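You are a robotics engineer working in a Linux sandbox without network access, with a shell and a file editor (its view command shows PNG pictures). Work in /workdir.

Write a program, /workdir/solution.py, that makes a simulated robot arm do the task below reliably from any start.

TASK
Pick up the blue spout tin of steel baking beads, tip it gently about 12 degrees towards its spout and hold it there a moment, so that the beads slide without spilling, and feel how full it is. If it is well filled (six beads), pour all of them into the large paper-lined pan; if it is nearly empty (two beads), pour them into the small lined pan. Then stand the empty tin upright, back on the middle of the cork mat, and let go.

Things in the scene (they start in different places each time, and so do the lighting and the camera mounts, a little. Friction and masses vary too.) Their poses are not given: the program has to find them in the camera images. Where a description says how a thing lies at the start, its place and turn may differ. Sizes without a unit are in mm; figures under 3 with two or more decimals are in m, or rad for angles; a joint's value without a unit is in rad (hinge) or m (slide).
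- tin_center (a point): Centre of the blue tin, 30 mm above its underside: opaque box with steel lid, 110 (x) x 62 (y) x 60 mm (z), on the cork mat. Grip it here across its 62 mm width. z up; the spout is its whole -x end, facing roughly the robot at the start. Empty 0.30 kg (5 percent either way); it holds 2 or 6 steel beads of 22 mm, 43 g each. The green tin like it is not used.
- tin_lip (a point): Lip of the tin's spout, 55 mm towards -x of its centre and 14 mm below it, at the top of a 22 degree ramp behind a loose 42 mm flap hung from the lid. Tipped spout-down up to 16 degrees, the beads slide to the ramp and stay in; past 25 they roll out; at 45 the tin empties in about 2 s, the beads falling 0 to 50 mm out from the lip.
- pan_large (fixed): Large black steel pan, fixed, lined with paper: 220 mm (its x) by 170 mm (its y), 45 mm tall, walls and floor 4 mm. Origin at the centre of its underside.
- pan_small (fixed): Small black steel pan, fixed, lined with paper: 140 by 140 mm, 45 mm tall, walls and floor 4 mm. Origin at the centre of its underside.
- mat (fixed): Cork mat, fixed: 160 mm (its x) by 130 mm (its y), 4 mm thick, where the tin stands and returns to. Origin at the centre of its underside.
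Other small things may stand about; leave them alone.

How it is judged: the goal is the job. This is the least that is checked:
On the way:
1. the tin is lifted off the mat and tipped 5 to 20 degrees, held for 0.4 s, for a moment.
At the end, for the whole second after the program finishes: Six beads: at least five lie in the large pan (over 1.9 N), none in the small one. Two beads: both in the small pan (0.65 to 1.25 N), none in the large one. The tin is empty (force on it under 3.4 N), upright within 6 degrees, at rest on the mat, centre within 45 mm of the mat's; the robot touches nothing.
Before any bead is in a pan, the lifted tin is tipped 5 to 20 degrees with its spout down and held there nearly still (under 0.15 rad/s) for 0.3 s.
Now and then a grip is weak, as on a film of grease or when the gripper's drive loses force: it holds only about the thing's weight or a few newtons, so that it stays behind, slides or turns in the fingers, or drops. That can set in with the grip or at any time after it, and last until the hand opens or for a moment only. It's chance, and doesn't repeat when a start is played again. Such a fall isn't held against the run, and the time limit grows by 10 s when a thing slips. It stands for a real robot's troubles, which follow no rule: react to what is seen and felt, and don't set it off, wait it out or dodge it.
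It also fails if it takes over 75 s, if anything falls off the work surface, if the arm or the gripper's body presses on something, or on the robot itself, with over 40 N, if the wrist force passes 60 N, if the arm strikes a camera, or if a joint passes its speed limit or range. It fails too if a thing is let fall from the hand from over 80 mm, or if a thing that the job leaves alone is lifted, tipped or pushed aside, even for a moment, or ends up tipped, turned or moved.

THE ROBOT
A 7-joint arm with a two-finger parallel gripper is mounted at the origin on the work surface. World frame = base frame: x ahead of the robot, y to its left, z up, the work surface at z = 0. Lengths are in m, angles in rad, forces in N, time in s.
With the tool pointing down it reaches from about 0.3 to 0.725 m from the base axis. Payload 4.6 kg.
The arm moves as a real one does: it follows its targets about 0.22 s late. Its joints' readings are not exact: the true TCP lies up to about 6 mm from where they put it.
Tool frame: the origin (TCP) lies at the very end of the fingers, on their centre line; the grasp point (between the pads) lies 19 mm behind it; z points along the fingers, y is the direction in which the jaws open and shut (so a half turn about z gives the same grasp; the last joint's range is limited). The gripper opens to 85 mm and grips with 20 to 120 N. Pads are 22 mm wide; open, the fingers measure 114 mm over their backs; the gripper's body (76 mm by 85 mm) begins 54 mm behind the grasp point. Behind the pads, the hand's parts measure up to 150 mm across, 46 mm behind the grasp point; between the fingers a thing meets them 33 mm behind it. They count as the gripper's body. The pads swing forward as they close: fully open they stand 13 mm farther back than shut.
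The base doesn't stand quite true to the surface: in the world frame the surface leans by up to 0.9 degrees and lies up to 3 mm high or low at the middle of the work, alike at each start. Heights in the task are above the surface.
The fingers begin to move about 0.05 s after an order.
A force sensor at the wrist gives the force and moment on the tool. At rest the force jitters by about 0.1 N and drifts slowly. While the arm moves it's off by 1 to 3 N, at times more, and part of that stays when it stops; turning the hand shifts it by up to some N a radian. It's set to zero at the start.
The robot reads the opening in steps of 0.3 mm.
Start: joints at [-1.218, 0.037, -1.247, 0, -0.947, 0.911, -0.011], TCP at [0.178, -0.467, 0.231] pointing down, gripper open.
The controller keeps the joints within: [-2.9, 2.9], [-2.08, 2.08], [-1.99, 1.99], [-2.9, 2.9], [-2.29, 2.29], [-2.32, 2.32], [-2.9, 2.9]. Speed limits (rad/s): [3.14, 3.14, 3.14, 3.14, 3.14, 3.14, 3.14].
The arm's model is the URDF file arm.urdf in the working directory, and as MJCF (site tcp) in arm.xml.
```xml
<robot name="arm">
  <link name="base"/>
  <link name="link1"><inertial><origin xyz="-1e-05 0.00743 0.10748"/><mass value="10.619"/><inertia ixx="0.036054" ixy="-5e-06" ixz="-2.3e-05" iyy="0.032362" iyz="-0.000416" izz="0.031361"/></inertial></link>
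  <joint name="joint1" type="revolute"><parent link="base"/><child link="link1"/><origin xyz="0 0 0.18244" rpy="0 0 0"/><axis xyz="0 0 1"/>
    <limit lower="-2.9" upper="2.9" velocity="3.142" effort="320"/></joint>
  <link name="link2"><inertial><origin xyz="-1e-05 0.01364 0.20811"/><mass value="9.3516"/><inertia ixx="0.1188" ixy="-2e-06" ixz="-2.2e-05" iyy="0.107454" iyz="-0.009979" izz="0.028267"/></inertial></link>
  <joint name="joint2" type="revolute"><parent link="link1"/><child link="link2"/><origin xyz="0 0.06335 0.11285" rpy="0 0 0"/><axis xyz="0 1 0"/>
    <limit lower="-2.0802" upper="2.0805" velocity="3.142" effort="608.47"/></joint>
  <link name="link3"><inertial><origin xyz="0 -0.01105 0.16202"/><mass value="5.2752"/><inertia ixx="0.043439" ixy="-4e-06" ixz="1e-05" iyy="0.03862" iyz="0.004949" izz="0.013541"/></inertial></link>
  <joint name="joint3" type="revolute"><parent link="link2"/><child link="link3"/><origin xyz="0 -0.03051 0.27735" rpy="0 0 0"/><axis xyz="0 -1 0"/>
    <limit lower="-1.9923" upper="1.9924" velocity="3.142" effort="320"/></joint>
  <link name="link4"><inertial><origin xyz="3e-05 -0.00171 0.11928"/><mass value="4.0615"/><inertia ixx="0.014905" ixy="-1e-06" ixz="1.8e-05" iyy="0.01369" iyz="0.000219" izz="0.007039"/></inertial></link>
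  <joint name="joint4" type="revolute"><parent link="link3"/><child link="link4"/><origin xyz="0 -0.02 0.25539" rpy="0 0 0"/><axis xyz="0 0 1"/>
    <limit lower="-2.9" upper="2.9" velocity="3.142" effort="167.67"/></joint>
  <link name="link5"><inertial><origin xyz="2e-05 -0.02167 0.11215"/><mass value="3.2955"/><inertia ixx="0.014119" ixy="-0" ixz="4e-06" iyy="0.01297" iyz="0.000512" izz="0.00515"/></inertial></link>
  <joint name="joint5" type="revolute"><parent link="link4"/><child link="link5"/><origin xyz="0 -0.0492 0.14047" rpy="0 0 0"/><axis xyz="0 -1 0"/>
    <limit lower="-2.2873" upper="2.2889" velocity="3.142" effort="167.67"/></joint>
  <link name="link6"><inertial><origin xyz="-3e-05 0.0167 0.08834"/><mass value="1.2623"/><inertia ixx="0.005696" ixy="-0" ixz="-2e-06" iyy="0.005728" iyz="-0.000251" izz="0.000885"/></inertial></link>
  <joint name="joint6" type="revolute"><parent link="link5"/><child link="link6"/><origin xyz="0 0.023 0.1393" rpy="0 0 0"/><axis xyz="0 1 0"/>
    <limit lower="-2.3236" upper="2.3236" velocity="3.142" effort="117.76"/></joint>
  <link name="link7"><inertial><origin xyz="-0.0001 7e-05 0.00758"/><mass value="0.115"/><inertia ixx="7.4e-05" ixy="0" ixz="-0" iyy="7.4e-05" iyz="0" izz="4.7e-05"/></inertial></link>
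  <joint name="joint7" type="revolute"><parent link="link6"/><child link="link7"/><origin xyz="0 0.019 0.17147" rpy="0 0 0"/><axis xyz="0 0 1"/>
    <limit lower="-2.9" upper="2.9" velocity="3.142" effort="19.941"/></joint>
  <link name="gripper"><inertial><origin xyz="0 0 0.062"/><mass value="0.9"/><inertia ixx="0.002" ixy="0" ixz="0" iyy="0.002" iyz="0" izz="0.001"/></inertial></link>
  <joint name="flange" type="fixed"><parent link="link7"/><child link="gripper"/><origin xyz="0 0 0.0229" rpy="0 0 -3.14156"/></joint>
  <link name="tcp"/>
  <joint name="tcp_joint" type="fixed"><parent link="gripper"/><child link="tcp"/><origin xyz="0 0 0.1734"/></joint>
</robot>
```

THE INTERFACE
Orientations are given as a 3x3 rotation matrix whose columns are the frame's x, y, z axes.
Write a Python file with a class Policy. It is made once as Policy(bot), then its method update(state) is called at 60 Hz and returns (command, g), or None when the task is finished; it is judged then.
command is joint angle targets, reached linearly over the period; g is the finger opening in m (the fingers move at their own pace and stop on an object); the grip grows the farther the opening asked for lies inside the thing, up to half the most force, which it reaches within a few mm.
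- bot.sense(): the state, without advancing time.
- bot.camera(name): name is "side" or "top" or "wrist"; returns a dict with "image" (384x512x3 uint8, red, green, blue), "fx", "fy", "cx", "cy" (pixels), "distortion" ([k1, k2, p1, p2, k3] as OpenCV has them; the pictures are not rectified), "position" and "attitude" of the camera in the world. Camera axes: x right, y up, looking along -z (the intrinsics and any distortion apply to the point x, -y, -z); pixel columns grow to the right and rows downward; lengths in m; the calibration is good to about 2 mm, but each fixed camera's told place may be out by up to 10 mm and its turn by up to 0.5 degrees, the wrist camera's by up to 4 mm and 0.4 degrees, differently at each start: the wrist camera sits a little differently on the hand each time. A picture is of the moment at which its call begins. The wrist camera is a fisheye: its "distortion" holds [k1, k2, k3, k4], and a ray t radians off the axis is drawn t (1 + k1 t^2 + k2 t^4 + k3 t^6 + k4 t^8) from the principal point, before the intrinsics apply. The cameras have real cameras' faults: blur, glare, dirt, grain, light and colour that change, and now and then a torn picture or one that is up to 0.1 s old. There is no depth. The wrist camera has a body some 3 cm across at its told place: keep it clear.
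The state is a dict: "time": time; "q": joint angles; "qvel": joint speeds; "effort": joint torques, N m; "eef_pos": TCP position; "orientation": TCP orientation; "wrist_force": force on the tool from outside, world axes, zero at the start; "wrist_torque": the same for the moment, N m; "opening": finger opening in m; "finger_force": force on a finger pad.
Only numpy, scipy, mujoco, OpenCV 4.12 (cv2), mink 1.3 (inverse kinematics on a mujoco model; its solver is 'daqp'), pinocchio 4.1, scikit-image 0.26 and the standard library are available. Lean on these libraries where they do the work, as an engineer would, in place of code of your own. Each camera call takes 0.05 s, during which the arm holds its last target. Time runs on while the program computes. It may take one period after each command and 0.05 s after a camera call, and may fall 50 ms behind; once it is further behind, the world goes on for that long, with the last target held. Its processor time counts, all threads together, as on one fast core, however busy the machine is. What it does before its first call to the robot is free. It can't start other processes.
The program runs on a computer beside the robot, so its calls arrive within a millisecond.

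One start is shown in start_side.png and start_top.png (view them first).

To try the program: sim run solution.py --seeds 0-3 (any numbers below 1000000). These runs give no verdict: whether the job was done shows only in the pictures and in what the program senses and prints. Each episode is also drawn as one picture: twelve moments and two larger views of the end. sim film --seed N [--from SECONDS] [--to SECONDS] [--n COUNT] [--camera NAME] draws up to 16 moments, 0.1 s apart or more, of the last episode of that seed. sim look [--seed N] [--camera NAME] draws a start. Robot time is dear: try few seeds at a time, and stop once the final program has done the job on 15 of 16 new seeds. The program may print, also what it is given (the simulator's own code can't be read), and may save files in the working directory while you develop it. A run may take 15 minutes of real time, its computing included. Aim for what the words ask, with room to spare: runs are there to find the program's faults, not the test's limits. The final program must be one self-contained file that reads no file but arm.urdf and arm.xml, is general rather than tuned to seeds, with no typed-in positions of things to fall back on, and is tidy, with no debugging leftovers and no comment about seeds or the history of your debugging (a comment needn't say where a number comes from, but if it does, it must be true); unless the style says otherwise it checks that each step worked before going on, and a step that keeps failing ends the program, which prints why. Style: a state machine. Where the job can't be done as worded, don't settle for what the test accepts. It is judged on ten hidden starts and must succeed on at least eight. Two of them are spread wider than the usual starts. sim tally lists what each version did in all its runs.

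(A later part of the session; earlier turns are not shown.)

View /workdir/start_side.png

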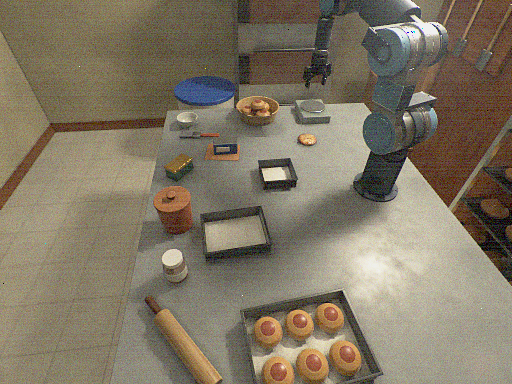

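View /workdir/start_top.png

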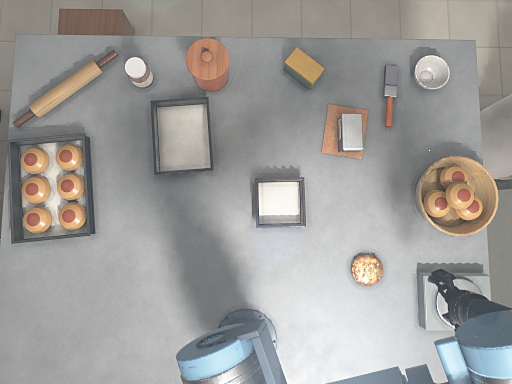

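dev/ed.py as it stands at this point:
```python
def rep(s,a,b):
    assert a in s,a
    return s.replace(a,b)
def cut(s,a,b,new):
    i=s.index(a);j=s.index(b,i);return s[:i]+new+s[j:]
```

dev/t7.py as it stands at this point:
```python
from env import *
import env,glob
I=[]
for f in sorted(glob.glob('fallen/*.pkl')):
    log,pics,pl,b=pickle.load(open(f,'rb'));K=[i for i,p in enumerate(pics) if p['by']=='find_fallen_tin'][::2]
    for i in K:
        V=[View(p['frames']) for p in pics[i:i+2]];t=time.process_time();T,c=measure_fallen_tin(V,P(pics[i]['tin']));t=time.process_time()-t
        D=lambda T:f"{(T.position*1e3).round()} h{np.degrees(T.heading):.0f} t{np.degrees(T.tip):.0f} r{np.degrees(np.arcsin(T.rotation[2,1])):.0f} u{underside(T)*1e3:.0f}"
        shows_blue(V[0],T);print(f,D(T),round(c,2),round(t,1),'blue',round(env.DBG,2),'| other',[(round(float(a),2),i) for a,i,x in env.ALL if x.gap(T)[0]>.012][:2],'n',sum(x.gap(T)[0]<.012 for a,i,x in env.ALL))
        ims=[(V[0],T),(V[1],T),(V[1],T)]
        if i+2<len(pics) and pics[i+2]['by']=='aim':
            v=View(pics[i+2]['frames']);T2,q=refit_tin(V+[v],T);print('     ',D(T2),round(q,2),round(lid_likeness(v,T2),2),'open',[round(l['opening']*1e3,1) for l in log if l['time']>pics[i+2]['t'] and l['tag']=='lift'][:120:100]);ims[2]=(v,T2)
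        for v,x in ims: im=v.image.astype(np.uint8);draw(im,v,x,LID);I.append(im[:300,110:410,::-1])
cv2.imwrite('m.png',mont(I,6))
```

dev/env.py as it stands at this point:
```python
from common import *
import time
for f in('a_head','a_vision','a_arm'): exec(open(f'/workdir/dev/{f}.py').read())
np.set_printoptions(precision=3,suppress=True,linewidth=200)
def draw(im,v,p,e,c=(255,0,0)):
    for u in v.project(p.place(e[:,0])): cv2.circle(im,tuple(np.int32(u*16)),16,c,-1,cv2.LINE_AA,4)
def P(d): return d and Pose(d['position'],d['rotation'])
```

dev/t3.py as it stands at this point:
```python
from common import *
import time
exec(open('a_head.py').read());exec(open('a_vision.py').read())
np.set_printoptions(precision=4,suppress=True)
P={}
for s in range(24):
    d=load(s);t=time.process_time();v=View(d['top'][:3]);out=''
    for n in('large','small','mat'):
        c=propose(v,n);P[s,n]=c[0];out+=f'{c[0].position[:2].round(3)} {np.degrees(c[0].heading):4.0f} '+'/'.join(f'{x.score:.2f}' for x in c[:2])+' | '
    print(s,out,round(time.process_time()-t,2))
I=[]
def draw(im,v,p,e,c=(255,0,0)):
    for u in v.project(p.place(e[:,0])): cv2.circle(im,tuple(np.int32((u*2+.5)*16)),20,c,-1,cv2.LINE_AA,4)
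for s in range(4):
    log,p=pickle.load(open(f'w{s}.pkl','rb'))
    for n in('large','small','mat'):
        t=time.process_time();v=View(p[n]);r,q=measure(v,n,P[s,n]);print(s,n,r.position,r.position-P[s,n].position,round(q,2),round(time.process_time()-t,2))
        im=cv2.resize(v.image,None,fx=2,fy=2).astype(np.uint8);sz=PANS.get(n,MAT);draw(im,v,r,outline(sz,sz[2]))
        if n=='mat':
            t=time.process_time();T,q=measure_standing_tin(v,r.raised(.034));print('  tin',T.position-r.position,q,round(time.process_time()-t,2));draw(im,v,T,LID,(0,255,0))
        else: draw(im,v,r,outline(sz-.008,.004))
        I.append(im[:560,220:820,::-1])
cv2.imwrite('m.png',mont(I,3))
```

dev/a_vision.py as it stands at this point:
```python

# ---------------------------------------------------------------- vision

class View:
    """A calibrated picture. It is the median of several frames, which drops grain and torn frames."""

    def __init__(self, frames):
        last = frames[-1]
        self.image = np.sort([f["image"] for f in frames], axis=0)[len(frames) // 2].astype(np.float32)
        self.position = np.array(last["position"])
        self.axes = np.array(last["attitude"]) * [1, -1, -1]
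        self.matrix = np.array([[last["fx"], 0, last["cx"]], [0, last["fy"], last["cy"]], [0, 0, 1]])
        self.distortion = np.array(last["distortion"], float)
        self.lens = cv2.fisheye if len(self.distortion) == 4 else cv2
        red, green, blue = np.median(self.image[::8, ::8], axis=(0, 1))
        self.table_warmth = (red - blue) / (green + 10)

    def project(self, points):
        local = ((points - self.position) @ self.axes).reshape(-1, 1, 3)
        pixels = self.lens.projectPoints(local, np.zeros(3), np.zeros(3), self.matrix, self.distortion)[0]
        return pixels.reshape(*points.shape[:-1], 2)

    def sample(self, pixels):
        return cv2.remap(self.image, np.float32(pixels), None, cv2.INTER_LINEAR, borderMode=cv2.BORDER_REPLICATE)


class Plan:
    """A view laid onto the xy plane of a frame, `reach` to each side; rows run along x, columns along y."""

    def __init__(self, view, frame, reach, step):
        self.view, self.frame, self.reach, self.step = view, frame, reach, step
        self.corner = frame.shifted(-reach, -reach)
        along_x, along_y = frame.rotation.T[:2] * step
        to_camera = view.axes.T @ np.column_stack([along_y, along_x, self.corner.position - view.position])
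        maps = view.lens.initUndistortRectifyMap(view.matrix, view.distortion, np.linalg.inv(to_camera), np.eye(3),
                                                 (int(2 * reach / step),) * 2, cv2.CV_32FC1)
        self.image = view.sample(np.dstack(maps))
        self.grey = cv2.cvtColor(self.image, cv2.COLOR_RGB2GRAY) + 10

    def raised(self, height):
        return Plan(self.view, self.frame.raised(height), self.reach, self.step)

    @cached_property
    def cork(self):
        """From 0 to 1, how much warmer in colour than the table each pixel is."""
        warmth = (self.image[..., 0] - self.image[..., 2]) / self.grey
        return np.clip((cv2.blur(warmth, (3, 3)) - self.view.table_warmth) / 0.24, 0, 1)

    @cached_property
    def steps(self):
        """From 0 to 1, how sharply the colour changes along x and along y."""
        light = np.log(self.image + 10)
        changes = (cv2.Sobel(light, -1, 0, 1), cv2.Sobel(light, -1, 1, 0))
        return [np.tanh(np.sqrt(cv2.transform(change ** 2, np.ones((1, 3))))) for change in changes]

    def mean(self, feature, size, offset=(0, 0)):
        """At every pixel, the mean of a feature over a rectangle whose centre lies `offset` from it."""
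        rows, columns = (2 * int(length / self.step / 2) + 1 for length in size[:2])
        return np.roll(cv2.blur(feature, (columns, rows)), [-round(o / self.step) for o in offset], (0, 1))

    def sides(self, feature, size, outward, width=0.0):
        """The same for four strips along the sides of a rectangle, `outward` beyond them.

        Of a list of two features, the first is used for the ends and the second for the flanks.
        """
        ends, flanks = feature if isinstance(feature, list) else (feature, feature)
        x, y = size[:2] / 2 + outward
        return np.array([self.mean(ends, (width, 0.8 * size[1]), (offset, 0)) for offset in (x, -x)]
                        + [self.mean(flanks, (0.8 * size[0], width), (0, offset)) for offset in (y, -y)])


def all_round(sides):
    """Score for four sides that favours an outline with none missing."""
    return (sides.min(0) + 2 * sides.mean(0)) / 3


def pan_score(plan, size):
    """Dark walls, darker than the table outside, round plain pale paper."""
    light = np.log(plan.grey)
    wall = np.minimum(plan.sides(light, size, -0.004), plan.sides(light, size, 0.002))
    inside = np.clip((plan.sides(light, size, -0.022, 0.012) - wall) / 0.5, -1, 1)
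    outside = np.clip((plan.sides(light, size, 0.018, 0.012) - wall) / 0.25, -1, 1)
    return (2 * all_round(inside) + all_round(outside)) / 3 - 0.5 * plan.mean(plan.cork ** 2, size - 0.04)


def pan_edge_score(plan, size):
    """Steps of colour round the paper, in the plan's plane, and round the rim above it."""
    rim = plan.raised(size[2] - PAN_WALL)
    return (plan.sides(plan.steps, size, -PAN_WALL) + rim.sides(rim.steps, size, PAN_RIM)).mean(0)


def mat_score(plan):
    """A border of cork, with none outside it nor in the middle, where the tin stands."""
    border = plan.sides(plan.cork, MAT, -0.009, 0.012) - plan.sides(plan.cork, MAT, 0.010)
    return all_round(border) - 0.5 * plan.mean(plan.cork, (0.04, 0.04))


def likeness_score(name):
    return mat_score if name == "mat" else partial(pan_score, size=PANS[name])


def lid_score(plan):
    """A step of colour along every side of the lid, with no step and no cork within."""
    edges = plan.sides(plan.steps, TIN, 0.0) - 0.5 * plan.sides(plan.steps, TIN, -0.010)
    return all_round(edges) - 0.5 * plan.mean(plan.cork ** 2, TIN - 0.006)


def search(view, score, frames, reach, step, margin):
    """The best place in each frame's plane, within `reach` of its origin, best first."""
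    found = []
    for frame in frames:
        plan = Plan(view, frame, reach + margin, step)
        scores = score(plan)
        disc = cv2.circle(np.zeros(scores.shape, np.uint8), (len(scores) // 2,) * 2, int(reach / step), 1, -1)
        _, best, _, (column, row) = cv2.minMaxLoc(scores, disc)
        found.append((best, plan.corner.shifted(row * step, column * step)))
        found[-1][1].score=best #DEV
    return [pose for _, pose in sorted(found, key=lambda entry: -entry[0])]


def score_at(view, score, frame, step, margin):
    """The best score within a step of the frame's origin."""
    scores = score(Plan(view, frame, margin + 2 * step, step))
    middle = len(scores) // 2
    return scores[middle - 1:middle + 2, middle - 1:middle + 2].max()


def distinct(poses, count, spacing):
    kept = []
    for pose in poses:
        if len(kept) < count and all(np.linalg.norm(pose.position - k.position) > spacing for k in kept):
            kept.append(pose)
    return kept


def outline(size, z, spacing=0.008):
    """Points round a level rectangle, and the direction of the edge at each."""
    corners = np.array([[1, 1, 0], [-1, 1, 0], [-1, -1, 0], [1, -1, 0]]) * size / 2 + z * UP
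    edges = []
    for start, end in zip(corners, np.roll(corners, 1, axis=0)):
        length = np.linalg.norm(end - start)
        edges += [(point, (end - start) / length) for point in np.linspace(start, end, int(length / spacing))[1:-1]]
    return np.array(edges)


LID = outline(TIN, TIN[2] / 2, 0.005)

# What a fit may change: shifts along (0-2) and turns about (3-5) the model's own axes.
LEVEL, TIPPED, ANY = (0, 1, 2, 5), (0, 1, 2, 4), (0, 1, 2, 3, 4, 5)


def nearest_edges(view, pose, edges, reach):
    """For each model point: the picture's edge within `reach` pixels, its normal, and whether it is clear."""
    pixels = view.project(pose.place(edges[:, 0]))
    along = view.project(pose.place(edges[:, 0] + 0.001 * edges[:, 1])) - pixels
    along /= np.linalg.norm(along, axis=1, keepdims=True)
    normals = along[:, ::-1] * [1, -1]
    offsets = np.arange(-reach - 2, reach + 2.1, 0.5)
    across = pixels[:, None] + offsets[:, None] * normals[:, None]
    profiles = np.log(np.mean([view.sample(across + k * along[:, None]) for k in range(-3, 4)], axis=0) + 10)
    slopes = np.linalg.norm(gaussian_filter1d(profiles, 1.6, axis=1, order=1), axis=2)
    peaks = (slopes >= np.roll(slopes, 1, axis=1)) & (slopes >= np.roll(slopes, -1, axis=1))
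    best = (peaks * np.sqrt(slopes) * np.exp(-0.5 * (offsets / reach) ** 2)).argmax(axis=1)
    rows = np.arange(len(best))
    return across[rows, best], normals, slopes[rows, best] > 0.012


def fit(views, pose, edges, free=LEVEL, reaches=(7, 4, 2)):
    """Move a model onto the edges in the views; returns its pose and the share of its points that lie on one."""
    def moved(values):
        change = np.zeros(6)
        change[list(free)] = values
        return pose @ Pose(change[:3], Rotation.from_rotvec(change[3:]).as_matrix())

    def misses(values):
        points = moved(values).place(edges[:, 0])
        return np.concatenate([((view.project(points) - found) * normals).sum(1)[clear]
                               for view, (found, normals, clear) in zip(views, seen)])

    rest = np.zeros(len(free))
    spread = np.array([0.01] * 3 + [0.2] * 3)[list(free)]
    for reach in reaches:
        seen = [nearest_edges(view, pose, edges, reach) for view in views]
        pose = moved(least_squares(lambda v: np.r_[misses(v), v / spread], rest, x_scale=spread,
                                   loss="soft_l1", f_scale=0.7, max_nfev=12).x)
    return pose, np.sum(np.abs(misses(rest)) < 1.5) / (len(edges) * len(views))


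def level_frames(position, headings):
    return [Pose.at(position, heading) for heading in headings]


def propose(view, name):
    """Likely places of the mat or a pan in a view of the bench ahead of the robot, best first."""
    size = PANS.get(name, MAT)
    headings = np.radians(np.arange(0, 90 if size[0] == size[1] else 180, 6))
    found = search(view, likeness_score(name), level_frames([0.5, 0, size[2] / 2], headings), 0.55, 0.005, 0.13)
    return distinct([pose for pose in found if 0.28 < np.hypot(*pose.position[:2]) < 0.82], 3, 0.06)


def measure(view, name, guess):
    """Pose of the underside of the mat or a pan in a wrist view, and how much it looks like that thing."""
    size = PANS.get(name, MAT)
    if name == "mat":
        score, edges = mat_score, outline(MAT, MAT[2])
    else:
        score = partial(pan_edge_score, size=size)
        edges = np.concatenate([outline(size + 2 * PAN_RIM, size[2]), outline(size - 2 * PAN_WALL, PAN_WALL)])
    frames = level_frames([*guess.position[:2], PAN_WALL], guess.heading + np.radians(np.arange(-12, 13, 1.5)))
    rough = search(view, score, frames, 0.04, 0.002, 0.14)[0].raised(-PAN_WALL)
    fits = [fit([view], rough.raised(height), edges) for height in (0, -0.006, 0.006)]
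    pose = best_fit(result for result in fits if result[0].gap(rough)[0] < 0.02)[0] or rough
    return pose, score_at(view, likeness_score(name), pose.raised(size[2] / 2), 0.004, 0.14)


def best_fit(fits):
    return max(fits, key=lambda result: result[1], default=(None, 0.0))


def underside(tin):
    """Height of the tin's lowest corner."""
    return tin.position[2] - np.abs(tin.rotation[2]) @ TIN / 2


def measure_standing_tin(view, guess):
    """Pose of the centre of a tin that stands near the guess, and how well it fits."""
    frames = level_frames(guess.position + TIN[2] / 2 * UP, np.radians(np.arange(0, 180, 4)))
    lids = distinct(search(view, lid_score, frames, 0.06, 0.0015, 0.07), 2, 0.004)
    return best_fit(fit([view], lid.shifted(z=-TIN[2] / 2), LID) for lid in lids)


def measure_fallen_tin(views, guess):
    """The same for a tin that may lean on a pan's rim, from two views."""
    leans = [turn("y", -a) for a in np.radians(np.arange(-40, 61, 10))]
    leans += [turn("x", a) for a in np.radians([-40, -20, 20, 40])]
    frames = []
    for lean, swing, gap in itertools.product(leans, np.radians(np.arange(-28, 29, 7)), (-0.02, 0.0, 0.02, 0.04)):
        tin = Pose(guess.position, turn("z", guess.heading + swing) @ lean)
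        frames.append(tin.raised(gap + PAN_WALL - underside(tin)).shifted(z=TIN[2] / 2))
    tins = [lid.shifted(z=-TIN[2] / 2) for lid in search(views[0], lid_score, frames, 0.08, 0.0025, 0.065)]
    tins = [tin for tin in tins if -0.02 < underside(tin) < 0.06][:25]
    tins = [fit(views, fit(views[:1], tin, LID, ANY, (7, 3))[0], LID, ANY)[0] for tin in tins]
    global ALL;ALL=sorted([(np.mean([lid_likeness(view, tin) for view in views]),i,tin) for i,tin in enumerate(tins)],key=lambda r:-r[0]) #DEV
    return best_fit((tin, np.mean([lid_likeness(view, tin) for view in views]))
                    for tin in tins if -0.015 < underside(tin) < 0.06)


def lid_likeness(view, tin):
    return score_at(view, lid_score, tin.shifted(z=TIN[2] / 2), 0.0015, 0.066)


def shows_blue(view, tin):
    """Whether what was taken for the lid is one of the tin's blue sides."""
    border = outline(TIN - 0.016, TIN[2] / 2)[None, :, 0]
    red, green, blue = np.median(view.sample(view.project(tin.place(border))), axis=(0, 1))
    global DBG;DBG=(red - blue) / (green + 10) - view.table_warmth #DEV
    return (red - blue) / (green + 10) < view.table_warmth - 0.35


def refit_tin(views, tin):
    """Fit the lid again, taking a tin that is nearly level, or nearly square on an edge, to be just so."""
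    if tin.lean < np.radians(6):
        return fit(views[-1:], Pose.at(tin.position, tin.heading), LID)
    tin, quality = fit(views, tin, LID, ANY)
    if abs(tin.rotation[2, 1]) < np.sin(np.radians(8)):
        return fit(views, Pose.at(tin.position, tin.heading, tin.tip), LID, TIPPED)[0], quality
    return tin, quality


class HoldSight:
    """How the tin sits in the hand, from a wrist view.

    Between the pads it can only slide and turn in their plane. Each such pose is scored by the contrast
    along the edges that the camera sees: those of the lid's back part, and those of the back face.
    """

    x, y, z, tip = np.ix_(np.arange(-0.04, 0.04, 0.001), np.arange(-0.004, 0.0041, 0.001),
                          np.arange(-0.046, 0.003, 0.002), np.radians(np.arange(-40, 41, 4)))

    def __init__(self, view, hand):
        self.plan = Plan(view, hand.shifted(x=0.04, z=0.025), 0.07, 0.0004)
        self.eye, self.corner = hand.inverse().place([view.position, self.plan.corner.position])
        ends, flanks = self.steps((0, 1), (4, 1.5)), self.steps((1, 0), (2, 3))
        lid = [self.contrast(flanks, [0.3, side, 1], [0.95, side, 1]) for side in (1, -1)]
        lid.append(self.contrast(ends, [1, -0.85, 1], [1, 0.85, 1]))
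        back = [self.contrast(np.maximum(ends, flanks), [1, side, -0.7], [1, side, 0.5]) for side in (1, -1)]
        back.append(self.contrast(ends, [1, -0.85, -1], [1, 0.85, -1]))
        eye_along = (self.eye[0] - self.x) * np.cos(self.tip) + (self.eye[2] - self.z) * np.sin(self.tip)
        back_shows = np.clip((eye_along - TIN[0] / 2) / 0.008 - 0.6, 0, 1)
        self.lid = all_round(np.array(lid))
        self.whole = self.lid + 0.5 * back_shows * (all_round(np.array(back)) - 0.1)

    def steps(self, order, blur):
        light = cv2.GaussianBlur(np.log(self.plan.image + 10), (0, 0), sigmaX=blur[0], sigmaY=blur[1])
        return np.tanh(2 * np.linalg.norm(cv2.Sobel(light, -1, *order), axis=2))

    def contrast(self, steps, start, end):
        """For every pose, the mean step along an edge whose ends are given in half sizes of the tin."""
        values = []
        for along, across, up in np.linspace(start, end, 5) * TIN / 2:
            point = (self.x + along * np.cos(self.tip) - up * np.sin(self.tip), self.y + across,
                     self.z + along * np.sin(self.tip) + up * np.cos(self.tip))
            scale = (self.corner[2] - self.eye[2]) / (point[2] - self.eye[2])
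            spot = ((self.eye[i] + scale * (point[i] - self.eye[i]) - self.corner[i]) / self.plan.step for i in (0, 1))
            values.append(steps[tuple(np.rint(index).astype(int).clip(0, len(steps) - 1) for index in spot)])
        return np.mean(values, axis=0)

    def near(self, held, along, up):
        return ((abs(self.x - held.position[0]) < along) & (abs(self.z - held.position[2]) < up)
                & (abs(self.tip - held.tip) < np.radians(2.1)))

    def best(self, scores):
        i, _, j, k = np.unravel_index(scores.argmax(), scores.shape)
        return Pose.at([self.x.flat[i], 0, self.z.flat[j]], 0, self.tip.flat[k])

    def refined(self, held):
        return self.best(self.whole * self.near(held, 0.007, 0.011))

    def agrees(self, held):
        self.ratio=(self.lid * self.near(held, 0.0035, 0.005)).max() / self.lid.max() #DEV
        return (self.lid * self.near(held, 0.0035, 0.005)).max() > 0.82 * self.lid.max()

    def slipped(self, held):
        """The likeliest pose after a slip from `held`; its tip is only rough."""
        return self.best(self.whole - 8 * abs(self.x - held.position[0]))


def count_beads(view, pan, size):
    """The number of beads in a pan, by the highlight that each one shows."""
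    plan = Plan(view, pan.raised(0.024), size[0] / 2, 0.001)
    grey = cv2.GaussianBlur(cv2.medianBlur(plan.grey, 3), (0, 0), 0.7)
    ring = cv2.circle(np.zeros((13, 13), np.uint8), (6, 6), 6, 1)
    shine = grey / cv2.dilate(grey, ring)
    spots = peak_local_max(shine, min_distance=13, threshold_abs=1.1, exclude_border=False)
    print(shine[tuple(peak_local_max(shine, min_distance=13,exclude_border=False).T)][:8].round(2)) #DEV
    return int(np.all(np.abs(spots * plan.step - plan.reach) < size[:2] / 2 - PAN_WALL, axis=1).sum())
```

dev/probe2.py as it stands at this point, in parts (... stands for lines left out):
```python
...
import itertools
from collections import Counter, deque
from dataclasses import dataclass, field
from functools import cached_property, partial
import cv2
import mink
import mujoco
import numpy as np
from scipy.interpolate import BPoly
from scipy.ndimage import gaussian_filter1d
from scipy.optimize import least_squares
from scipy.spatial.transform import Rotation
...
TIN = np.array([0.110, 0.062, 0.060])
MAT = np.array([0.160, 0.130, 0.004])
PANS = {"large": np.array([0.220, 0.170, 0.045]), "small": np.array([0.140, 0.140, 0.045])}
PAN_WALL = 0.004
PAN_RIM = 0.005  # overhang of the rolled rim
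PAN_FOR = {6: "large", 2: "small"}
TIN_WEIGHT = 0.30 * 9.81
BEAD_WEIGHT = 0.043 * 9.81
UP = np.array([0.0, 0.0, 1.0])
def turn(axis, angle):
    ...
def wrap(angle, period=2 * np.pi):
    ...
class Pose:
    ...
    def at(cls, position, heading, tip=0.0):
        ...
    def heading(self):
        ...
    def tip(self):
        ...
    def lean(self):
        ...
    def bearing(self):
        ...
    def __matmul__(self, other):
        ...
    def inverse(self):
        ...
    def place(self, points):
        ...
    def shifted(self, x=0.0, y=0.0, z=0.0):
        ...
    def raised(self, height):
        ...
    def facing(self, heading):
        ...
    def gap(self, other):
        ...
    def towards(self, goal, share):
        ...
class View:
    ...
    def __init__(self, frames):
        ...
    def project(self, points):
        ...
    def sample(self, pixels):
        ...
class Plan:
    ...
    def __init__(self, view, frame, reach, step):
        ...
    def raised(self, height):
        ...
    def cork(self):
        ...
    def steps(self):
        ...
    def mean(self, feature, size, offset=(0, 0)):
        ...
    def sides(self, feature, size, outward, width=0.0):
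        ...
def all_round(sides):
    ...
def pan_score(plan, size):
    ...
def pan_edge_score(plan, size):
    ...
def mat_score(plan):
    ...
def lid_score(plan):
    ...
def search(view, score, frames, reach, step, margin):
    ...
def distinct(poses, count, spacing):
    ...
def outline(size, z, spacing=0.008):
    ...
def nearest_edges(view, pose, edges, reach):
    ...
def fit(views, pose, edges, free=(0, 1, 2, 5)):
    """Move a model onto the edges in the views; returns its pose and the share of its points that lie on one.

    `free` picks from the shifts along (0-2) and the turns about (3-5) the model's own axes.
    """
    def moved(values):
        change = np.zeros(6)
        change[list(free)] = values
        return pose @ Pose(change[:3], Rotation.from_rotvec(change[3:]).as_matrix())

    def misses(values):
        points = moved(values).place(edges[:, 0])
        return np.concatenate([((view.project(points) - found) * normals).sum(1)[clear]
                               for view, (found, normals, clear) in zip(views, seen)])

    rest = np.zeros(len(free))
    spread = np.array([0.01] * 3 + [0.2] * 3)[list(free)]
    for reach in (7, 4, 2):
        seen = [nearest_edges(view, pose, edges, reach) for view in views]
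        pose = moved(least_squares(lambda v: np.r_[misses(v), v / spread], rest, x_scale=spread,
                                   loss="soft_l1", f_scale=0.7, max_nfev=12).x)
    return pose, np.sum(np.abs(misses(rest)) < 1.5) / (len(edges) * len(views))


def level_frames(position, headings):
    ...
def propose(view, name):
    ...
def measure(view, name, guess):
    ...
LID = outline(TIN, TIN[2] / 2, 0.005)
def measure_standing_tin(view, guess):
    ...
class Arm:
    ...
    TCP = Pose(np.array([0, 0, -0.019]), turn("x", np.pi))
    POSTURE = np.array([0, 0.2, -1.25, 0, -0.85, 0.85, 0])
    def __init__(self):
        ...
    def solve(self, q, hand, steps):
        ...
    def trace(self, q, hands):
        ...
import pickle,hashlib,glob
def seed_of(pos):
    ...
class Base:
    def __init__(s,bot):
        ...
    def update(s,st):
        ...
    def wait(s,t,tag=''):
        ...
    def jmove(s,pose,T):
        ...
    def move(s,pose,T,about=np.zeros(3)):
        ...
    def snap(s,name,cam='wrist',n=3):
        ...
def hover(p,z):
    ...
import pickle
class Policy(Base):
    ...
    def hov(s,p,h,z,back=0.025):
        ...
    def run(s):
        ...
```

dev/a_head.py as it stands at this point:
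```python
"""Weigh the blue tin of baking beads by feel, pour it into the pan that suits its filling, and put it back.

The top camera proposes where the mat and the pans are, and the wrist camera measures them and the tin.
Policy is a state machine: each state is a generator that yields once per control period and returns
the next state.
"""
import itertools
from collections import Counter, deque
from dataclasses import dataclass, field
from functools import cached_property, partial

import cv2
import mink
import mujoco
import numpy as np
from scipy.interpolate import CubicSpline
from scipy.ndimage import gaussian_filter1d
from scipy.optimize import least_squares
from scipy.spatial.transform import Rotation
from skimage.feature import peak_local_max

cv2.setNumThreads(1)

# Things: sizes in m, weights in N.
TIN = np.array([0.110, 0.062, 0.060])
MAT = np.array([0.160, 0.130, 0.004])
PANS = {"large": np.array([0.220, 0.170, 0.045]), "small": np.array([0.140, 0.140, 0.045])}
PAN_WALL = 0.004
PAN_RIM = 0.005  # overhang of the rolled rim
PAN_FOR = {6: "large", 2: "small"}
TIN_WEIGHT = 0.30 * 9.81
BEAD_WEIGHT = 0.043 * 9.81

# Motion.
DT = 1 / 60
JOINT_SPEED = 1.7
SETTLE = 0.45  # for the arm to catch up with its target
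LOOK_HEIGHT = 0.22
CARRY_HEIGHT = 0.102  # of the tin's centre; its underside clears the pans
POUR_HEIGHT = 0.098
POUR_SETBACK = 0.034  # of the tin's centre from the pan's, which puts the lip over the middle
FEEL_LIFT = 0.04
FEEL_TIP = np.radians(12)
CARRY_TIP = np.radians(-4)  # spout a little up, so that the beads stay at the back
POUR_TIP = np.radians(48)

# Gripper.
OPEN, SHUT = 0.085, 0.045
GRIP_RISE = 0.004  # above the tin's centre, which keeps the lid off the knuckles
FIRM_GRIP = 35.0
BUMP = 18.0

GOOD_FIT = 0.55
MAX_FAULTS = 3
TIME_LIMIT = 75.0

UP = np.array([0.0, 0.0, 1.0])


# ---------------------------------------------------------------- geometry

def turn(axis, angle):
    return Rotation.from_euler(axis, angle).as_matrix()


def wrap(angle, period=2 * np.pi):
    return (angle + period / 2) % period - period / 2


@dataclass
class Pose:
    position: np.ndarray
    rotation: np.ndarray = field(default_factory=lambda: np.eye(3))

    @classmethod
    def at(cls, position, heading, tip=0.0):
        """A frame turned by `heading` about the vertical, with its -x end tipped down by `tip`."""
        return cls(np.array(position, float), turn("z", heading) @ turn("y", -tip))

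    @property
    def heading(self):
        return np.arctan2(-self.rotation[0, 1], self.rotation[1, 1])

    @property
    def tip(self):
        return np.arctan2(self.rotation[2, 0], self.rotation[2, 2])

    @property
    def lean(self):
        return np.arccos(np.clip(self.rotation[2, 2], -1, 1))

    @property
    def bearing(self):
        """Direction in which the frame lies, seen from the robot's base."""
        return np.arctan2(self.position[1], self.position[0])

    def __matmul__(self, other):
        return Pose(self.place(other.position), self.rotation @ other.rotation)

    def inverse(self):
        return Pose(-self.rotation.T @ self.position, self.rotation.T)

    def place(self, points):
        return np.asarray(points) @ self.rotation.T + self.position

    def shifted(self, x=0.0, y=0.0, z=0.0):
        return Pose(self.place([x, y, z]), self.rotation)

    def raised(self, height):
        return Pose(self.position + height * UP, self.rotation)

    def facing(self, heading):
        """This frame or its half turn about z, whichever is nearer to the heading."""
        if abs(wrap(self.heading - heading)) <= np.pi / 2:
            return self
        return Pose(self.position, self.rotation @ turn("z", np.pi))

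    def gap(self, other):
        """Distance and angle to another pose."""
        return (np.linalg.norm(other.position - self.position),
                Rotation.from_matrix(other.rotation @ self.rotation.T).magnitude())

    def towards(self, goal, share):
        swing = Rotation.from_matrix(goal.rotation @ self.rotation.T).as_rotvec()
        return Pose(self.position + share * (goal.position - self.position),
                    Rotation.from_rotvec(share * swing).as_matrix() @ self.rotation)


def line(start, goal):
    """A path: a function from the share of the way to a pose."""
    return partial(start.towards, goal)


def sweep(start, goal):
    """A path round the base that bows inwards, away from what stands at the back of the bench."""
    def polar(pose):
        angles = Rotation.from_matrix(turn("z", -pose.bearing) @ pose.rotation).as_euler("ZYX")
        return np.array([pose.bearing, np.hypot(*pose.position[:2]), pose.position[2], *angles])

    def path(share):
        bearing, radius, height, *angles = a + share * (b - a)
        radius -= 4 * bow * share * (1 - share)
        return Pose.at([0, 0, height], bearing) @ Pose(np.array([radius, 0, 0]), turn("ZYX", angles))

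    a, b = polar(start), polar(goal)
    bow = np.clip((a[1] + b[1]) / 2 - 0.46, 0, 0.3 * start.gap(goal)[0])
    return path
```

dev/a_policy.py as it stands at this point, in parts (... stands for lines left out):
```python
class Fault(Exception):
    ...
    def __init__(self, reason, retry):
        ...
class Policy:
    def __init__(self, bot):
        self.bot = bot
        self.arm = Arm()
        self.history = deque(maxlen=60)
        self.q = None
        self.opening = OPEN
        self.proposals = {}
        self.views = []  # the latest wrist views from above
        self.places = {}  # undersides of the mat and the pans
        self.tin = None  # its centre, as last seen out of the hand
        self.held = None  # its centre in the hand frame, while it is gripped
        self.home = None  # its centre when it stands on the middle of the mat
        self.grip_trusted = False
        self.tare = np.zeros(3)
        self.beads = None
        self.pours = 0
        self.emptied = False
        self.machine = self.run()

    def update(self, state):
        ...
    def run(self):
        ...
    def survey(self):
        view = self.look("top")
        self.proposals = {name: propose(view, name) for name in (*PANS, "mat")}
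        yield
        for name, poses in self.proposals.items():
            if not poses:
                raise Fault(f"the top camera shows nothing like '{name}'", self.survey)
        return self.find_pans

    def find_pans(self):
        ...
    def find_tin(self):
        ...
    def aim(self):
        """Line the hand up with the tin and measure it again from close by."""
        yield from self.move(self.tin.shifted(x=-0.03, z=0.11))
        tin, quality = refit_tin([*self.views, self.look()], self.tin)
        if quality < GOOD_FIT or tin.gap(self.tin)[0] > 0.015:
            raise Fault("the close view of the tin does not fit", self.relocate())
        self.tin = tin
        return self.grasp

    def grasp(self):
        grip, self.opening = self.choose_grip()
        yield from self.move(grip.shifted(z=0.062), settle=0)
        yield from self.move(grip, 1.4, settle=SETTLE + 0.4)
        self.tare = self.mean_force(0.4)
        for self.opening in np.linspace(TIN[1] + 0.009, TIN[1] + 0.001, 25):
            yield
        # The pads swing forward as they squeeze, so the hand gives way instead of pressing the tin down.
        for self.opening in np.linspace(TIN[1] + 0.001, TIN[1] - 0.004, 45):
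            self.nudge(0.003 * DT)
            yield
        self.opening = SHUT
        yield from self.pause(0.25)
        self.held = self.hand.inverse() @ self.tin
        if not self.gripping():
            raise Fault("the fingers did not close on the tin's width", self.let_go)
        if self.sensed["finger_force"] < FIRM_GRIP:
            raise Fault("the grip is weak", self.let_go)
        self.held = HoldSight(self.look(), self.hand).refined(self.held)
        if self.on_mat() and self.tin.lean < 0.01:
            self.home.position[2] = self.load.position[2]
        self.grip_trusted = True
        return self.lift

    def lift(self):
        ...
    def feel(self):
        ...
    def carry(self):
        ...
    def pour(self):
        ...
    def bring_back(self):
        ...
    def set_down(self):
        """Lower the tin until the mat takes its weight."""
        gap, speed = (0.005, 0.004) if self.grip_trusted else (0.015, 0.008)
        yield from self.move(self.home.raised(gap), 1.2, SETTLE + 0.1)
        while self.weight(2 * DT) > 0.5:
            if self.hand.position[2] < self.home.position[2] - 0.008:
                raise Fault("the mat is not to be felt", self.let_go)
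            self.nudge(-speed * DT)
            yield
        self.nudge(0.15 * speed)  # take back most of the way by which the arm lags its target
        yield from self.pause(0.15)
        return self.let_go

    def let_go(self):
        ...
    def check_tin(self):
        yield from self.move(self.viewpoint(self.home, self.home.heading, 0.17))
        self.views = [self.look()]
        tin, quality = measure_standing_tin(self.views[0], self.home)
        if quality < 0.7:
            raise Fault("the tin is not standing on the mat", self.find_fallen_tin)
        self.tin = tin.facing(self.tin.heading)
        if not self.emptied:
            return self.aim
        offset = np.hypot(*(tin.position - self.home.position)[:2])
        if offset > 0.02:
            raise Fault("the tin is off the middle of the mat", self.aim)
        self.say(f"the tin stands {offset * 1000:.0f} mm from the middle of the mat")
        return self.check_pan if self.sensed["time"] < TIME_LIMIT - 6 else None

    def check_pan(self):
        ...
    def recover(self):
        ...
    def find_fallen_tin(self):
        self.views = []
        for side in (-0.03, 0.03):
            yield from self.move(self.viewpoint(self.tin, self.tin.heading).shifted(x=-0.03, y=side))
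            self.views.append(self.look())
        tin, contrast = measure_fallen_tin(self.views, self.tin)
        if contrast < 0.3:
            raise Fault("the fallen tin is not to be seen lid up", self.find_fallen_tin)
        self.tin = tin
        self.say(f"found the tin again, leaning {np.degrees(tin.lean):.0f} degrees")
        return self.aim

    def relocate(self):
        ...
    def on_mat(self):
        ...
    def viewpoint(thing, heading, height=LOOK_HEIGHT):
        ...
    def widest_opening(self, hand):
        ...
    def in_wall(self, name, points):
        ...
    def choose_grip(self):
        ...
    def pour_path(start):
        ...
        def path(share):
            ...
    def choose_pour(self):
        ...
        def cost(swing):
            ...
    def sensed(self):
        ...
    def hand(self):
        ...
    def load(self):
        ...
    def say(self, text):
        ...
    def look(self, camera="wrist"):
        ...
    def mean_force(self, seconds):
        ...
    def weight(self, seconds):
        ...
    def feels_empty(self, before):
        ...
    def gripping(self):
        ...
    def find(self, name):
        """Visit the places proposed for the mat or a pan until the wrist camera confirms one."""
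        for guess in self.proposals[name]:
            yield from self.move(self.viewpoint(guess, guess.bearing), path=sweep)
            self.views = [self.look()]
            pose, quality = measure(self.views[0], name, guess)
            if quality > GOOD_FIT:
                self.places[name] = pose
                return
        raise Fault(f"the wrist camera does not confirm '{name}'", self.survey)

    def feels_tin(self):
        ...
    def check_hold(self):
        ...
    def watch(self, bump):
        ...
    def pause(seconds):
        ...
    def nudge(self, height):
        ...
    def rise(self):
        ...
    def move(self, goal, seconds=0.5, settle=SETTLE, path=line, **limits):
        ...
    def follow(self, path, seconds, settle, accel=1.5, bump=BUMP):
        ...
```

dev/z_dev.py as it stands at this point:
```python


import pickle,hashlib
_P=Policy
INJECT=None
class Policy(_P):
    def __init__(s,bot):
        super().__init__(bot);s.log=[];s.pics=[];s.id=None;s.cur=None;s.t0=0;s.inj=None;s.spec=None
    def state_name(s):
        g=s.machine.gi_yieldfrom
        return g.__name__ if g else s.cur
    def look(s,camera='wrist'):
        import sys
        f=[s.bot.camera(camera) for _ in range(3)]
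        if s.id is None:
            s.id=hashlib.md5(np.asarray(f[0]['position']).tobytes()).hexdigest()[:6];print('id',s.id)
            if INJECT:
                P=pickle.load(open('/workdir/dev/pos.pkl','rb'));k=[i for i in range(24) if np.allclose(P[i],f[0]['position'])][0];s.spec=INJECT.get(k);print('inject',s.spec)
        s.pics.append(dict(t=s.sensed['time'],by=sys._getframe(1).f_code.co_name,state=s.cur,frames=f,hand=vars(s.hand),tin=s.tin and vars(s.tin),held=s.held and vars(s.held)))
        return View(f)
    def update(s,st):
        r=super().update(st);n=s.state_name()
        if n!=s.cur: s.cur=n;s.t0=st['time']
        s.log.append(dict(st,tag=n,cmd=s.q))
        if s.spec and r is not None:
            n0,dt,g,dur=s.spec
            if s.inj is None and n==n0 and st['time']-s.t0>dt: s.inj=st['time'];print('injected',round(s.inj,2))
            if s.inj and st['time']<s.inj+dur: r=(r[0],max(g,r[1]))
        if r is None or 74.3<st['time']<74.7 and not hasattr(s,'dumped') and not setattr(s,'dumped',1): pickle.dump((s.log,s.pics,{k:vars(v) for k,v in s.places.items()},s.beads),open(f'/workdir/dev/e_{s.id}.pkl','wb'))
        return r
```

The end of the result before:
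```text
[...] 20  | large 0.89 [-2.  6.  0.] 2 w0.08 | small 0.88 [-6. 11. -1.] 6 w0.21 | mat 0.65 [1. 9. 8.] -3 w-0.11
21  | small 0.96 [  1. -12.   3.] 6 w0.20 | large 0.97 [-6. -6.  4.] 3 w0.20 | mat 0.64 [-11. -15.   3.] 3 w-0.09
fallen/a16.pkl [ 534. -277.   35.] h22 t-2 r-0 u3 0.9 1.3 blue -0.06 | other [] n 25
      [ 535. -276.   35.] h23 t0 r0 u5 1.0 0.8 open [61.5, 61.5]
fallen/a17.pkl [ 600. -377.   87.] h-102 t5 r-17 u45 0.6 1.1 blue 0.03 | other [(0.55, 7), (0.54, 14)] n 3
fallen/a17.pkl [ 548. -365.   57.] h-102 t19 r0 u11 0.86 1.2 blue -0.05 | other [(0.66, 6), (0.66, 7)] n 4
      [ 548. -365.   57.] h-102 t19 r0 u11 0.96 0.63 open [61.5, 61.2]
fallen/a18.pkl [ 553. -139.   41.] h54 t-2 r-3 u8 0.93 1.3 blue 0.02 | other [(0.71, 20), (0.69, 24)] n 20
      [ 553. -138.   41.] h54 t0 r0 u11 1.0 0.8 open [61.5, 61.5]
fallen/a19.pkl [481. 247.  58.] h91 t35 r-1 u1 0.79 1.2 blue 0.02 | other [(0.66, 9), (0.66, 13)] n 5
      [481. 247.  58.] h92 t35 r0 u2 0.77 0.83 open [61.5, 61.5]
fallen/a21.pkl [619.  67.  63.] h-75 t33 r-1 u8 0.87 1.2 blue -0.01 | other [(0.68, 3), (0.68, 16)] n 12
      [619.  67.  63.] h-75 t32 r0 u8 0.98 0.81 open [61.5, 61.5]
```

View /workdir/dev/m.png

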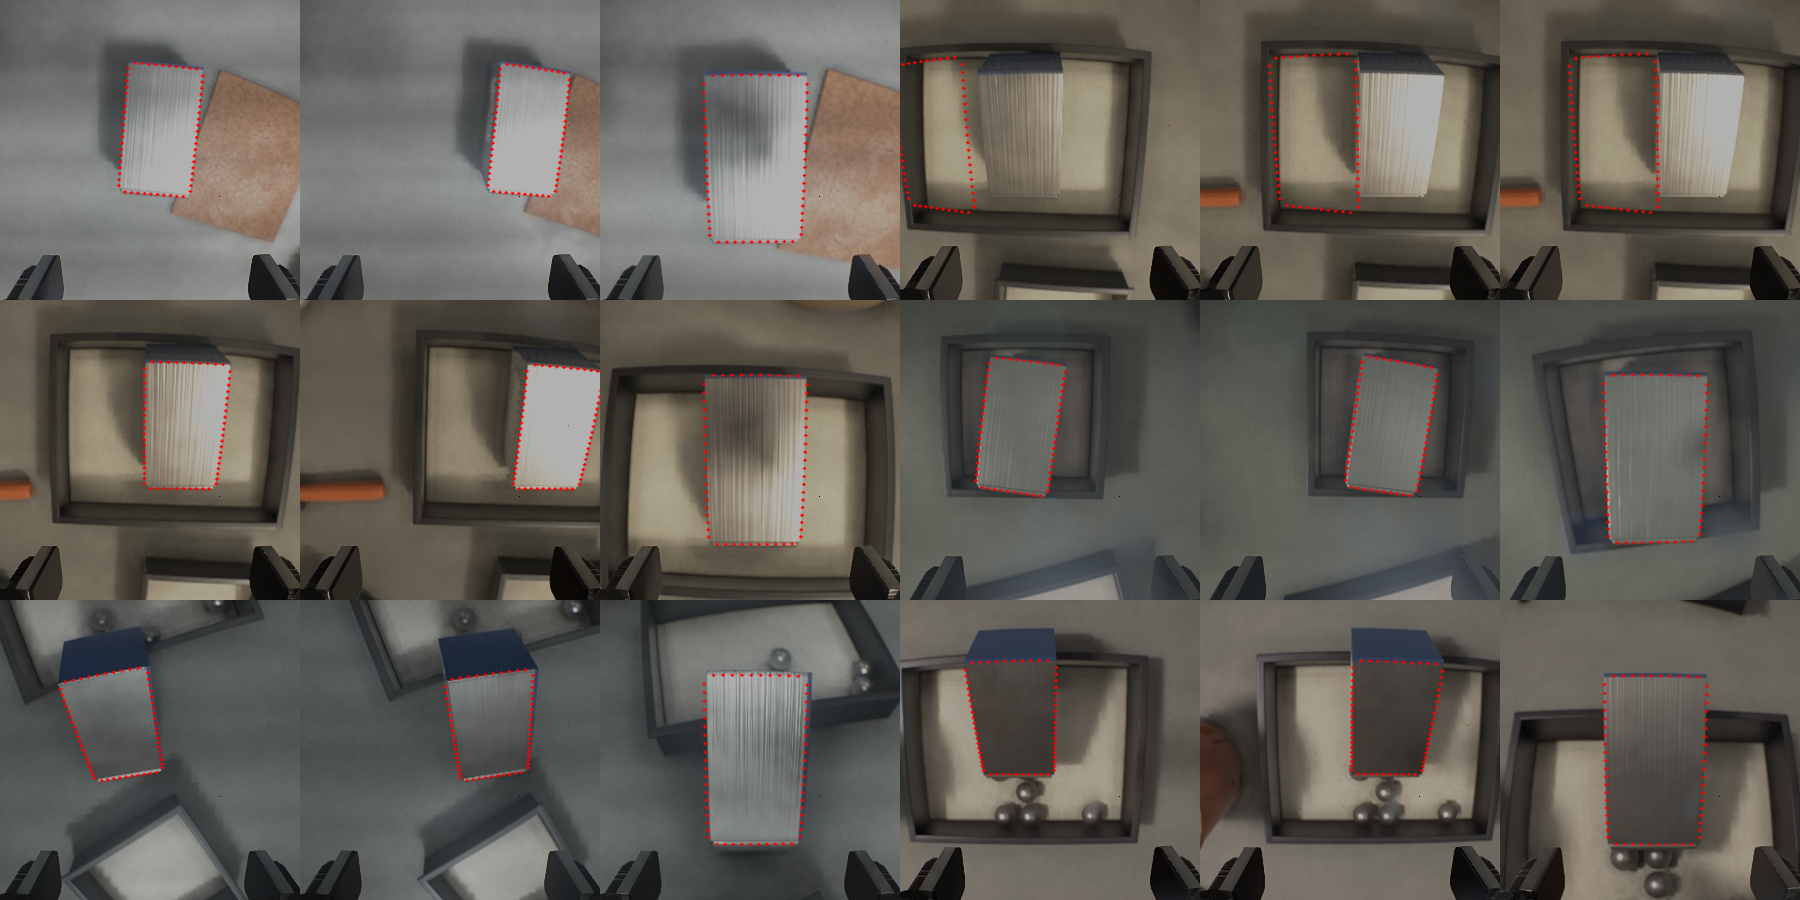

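```bash
cd /workdir/dev; python - <<'E'
from ed import *
s=open('a_vision.py').read()
s=cut(s,"def measure_fallen_tin","def lid_likeness",'''def measure_fallen_tin(views, guess):
    """Pose of a tin that may lean on a pan's rim, from two views, and how much it looks like the tin."""
    def in_both(plan):
        return lid_score(plan) + lid_score(Plan(views[1], plan.frame, plan.reach, plan.step))

    leans = [turn("y", -angle) for angle in np.radians(np.arange(-40, 61, 10))]
    leans += [turn("x", angle) for angle in np.radians([-40, -20, 20, 40])]
    frames = []
    for lean, swing, gap in itertools.product(leans, np.radians(np.arange(-24, 25, 8)), np.arange(-0.015, 0.05, 0.015)):
        tin = Pose(guess.position, turn("z", guess.heading + swing) @ lean)
        frames.append(tin.raised(gap + PAN_WALL - underside(tin)).shifted(z=TIN[2] / 2))
    tins = [lid.shifted(z=-TIN[2] / 2) for lid in search(views[0], in_both, frames, 0.08, 0.003, 0.065)]
    tins = [tin for tin in tins if -0.02 < underside(tin) < 0.06][:20]
    tins = [fit(views, tin, LID, ANY)[0] for tin in tins]
    global ALL;ALL=sorted([(np.mean([lid_likeness(view, tin) for view in views]),i,tin) for i,tin in enumerate(tins)],key=lambda r:-r[0]) #DEV
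    return best_fit((tin, np.mean([lid_likeness(view, tin) for view in views]))
                    for tin in tins if -0.015 < underside(tin) < 0.06)


''')
s=rep(s,", reaches=(7, 4, 2)):","):");s=rep(s,"in reaches:","in (7, 4, 2):")
open('a_vision.py','w').write(s)
s=open('a_head.py').read();s=rep(s,"GOOD_FIT = 0.55\n","# Checks.\nGOOD_FIT = 0.55  # share of a model's outline that lies on edges\nGOOD_LIKENESS = 0.35\n");open('a_head.py','w').write(s)
p=open('a_policy.py').read()
p=cut(p,"        for self.opening in np.linspace(TIN[1] + 0.009","        self.held = self.hand.inverse() @ self.tin","        yield from self.squeeze()\n")
p=cut(p,"    def nudge","    def rise",'''    def nudge(self, shift):
        hand = self.hand
        self.q, _ = self.arm.solve(self.q, Pose(hand.position + shift, hand.rotation), 2)

    def squeeze(self):
        """Close on the tin slowly while the hand gives way: the pads swing forward, and the tin may be wedged."""
        for _ in range(round(4.0 / DT)):
            force = self.mean_force(2 * DT) - self.tare
            velocity = 0.00025 * force
            if np.linalg.norm(force) < BUMP:
                touching = self.opening < TIN[1] + 0.001 or self.sensed["finger_force"] > 6
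                self.opening -= (0.007 if touching else 0.035) * DT
                velocity += touching * 0.003 * self.hand.rotation[:, 2]
            self.nudge(velocity * DT)
            yield
            if self.opening < TIN[1] - 0.004:
                self.opening = SHUT
                yield from self.pause(0.25)
                return
        raise Fault("the tin is wedged", self.let_go)

''')
p=rep(p,"self.nudge(-speed * DT)","self.nudge(-speed * DT * UP)");p=rep(p,"self.nudge(0.15 * speed)","self.nudge(0.15 * speed * UP)")
p=cut(p,"        tin, contrast = measure_fallen","        self.tin = tin\n",'''        tin, likeness = measure_fallen_tin(self.views, self.tin)
        if likeness < 0.5:
            raise Fault("the fallen tin is not to be seen", self.find_fallen_tin)
        if shows_blue(self.views[0], tin):
            raise Fault("the tin lies on its side, and the hand cannot right it", self.find_fallen_tin)
''')
p=rep(p,"        if quality < 0.7:\n","        if quality < GOOD_FIT or shows_blue(self.views[0], tin) or abs(tin.position[2] - self.home.position[2]) > 0.015:\n")
p=rep(p,'''        for guess in self.proposals[name]:
''','''        for guess in self.proposals[name]:
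            if any(other != name and guess.gap(place)[0] < 0.1 for other, place in self.places.items()):
                continue
''')
p=rep(p,'''pose, quality = measure(self.views[0], name, guess)
            if quality > GOOD_FIT:''','''pose, likeness = measure(self.views[0], name, guess)
            if likeness > GOOD_LIKENESS:''')
p=rep(p,'view = self.look("top")','view = self.look(next(self.survey_cameras))')
p=rep(p,"        self.proposals = {}\n",'        self.survey_cameras = itertools.cycle(("top", "side"))\n        self.proposals = {}\n')
open('a_policy.py','w').write(p)
z=open('z_dev.py').read()
z=cut(z,"        if r is None or 74.3","pickle.dump","        if r is None or (74.3<st['time'] or np.linalg.norm(st['wrist_force'])>45) and not hasattr(s,'dumped') and not setattr(s,'dumped',1): ")
open('z_dev.py','w').write(z)
E
python t7.py; python - <<'E'
from env import *
bad=0
for s in range(24):
    d=load(s);v=View(d['top'][:3]);w=View(d['side'][:3]);o=[]
    for n in('large','small','mat'):
        a=propose(v,n)[0];o.append([(round(a.gap(b)[0]*1e3),round(np.degrees(wrap(a.heading-b.heading,np.pi/2)))) for b in propose(w,n)][:1])
    print(s,o)
for s in range(4):
    log,p=pickle.load(open(f'w{s}.pkl','rb'));print([round(float(measure(View(p[n]),n,propose(View(p['top']),n)[0])[1]),2) for n in('large','small','mat')])
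E
```

```text
fallen/a16.pkl [ 534. -277.   35.] h22 t-2 r0 u3 0.9 1.2 blue -0.06 | other [] n 20
      [ 535. -276.   35.] h23 t0 r0 u5 1.0 0.8 open [61.5, 61.5]
fallen/a17.pkl [ 547. -365.   55.] h-102 t18 r0 u9 0.67 1.2 blue 0.01 | other [(0.61, 18), (0.6, 9)] n 2
fallen/a17.pkl [ 548. -365.   57.] h-102 t19 r0 u11 0.86 1.0 blue -0.05 | other [(0.66, 16), (0.66, 9)] n 12
      [ 548. -365.   57.] h-102 t19 r0 u11 0.96 0.63 open [61.5, 61.2]
fallen/a18.pkl [ 553. -139.   41.] h54 t-2 r-3 u8 0.93 1.3 blue 0.02 | other [(0.64, 19), (0.62, 11)] n 18
      [ 553. -138.   41.] h54 t0 r0 u11 1.0 0.81 open [61.5, 61.5]
fallen/a19.pkl [482. 247.  58.] h92 t36 r-1 u1 0.8 1.2 blue 0.02 | other [(0.67, 13), (0.66, 12)] n 7
      [481. 247.  58.] h92 t36 r0 u2 0.8 0.84 open [61.5, 61.5]
fallen/a21.pkl [618.  69.  63.] h-75 t30 r-0 u9 0.85 1.1 blue -0.0 | other [(0.67, 7), (0.66, 3)] n 9
      [619.  69.  63.] h-75 t30 r0 u9 0.99 0.81 open [61.5, 61.5]
0 [[(12, -12)], [(14, 6)], [(21, 0)]]
1 [[(16, 0)], [(9, -12)], [(11, 0)]]
2 [[(21, -12)], [(13, -18)], [(16, 0)]]
3 [[(1, 18)], [(5, 0)], [(5, 6)]]
4 [[(25, 0)], [(11, -6)], [(10, 0)]]
5 [[(5, -12)], [(25, 0)], [(15, 0)]]
6 [[(21, 0)], [(23, 6)], [(11, 6)]]
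7 [[(8, -12)], [(18, 0)], [(10, 0)]]
8 [[(7, 0)], [(5, 0)], [(18, 6)]]
9 [[(22, -12)], [(19, 18)], [(24, 6)]]
10 [[(21, 0)], [(35, 0)], [(11, -6)]]
11 [[(29, 0)], [(21, 0)], [(22, 0)]]
12 [[(7, -6)], [(5, 0)], [(11, 0)]]
13 [[(16, 6)], [(21, 0)], [(16, -6)]]
14 [[(10, 6)], [(16, 18)], [(5, 0)]]
15 [[(16, 0)], [(8, 6)], [(1, -6)]]
16 [[(14, 6)], [(7, 12)], [(13, -6)]]
17 [[(16, 0)], [(7, -6)], [(25, 6)]]
18 [[(30, 0)], [(27, 0)], [(3, -6)]]
19 [[(8, 6)], [(11, 12)], [(10, 6)]]
20 [[(18, 0)], [(10, -18)], [(15, 0)]]
21 [[(15, 6)], [(15, -30)], [(25, 0)]]
22 [[(9, 12)], [(25, 0)], [(4, -6)]]
23 [[(12, 12)], [(4, -6)], [(7, 0)]]
[0.86, 0.69, 0.59]
[0.78, 0.7, 0.74]
[0.84, 0.69, 0.65]
[1.0, 0.93, 0.6]
```

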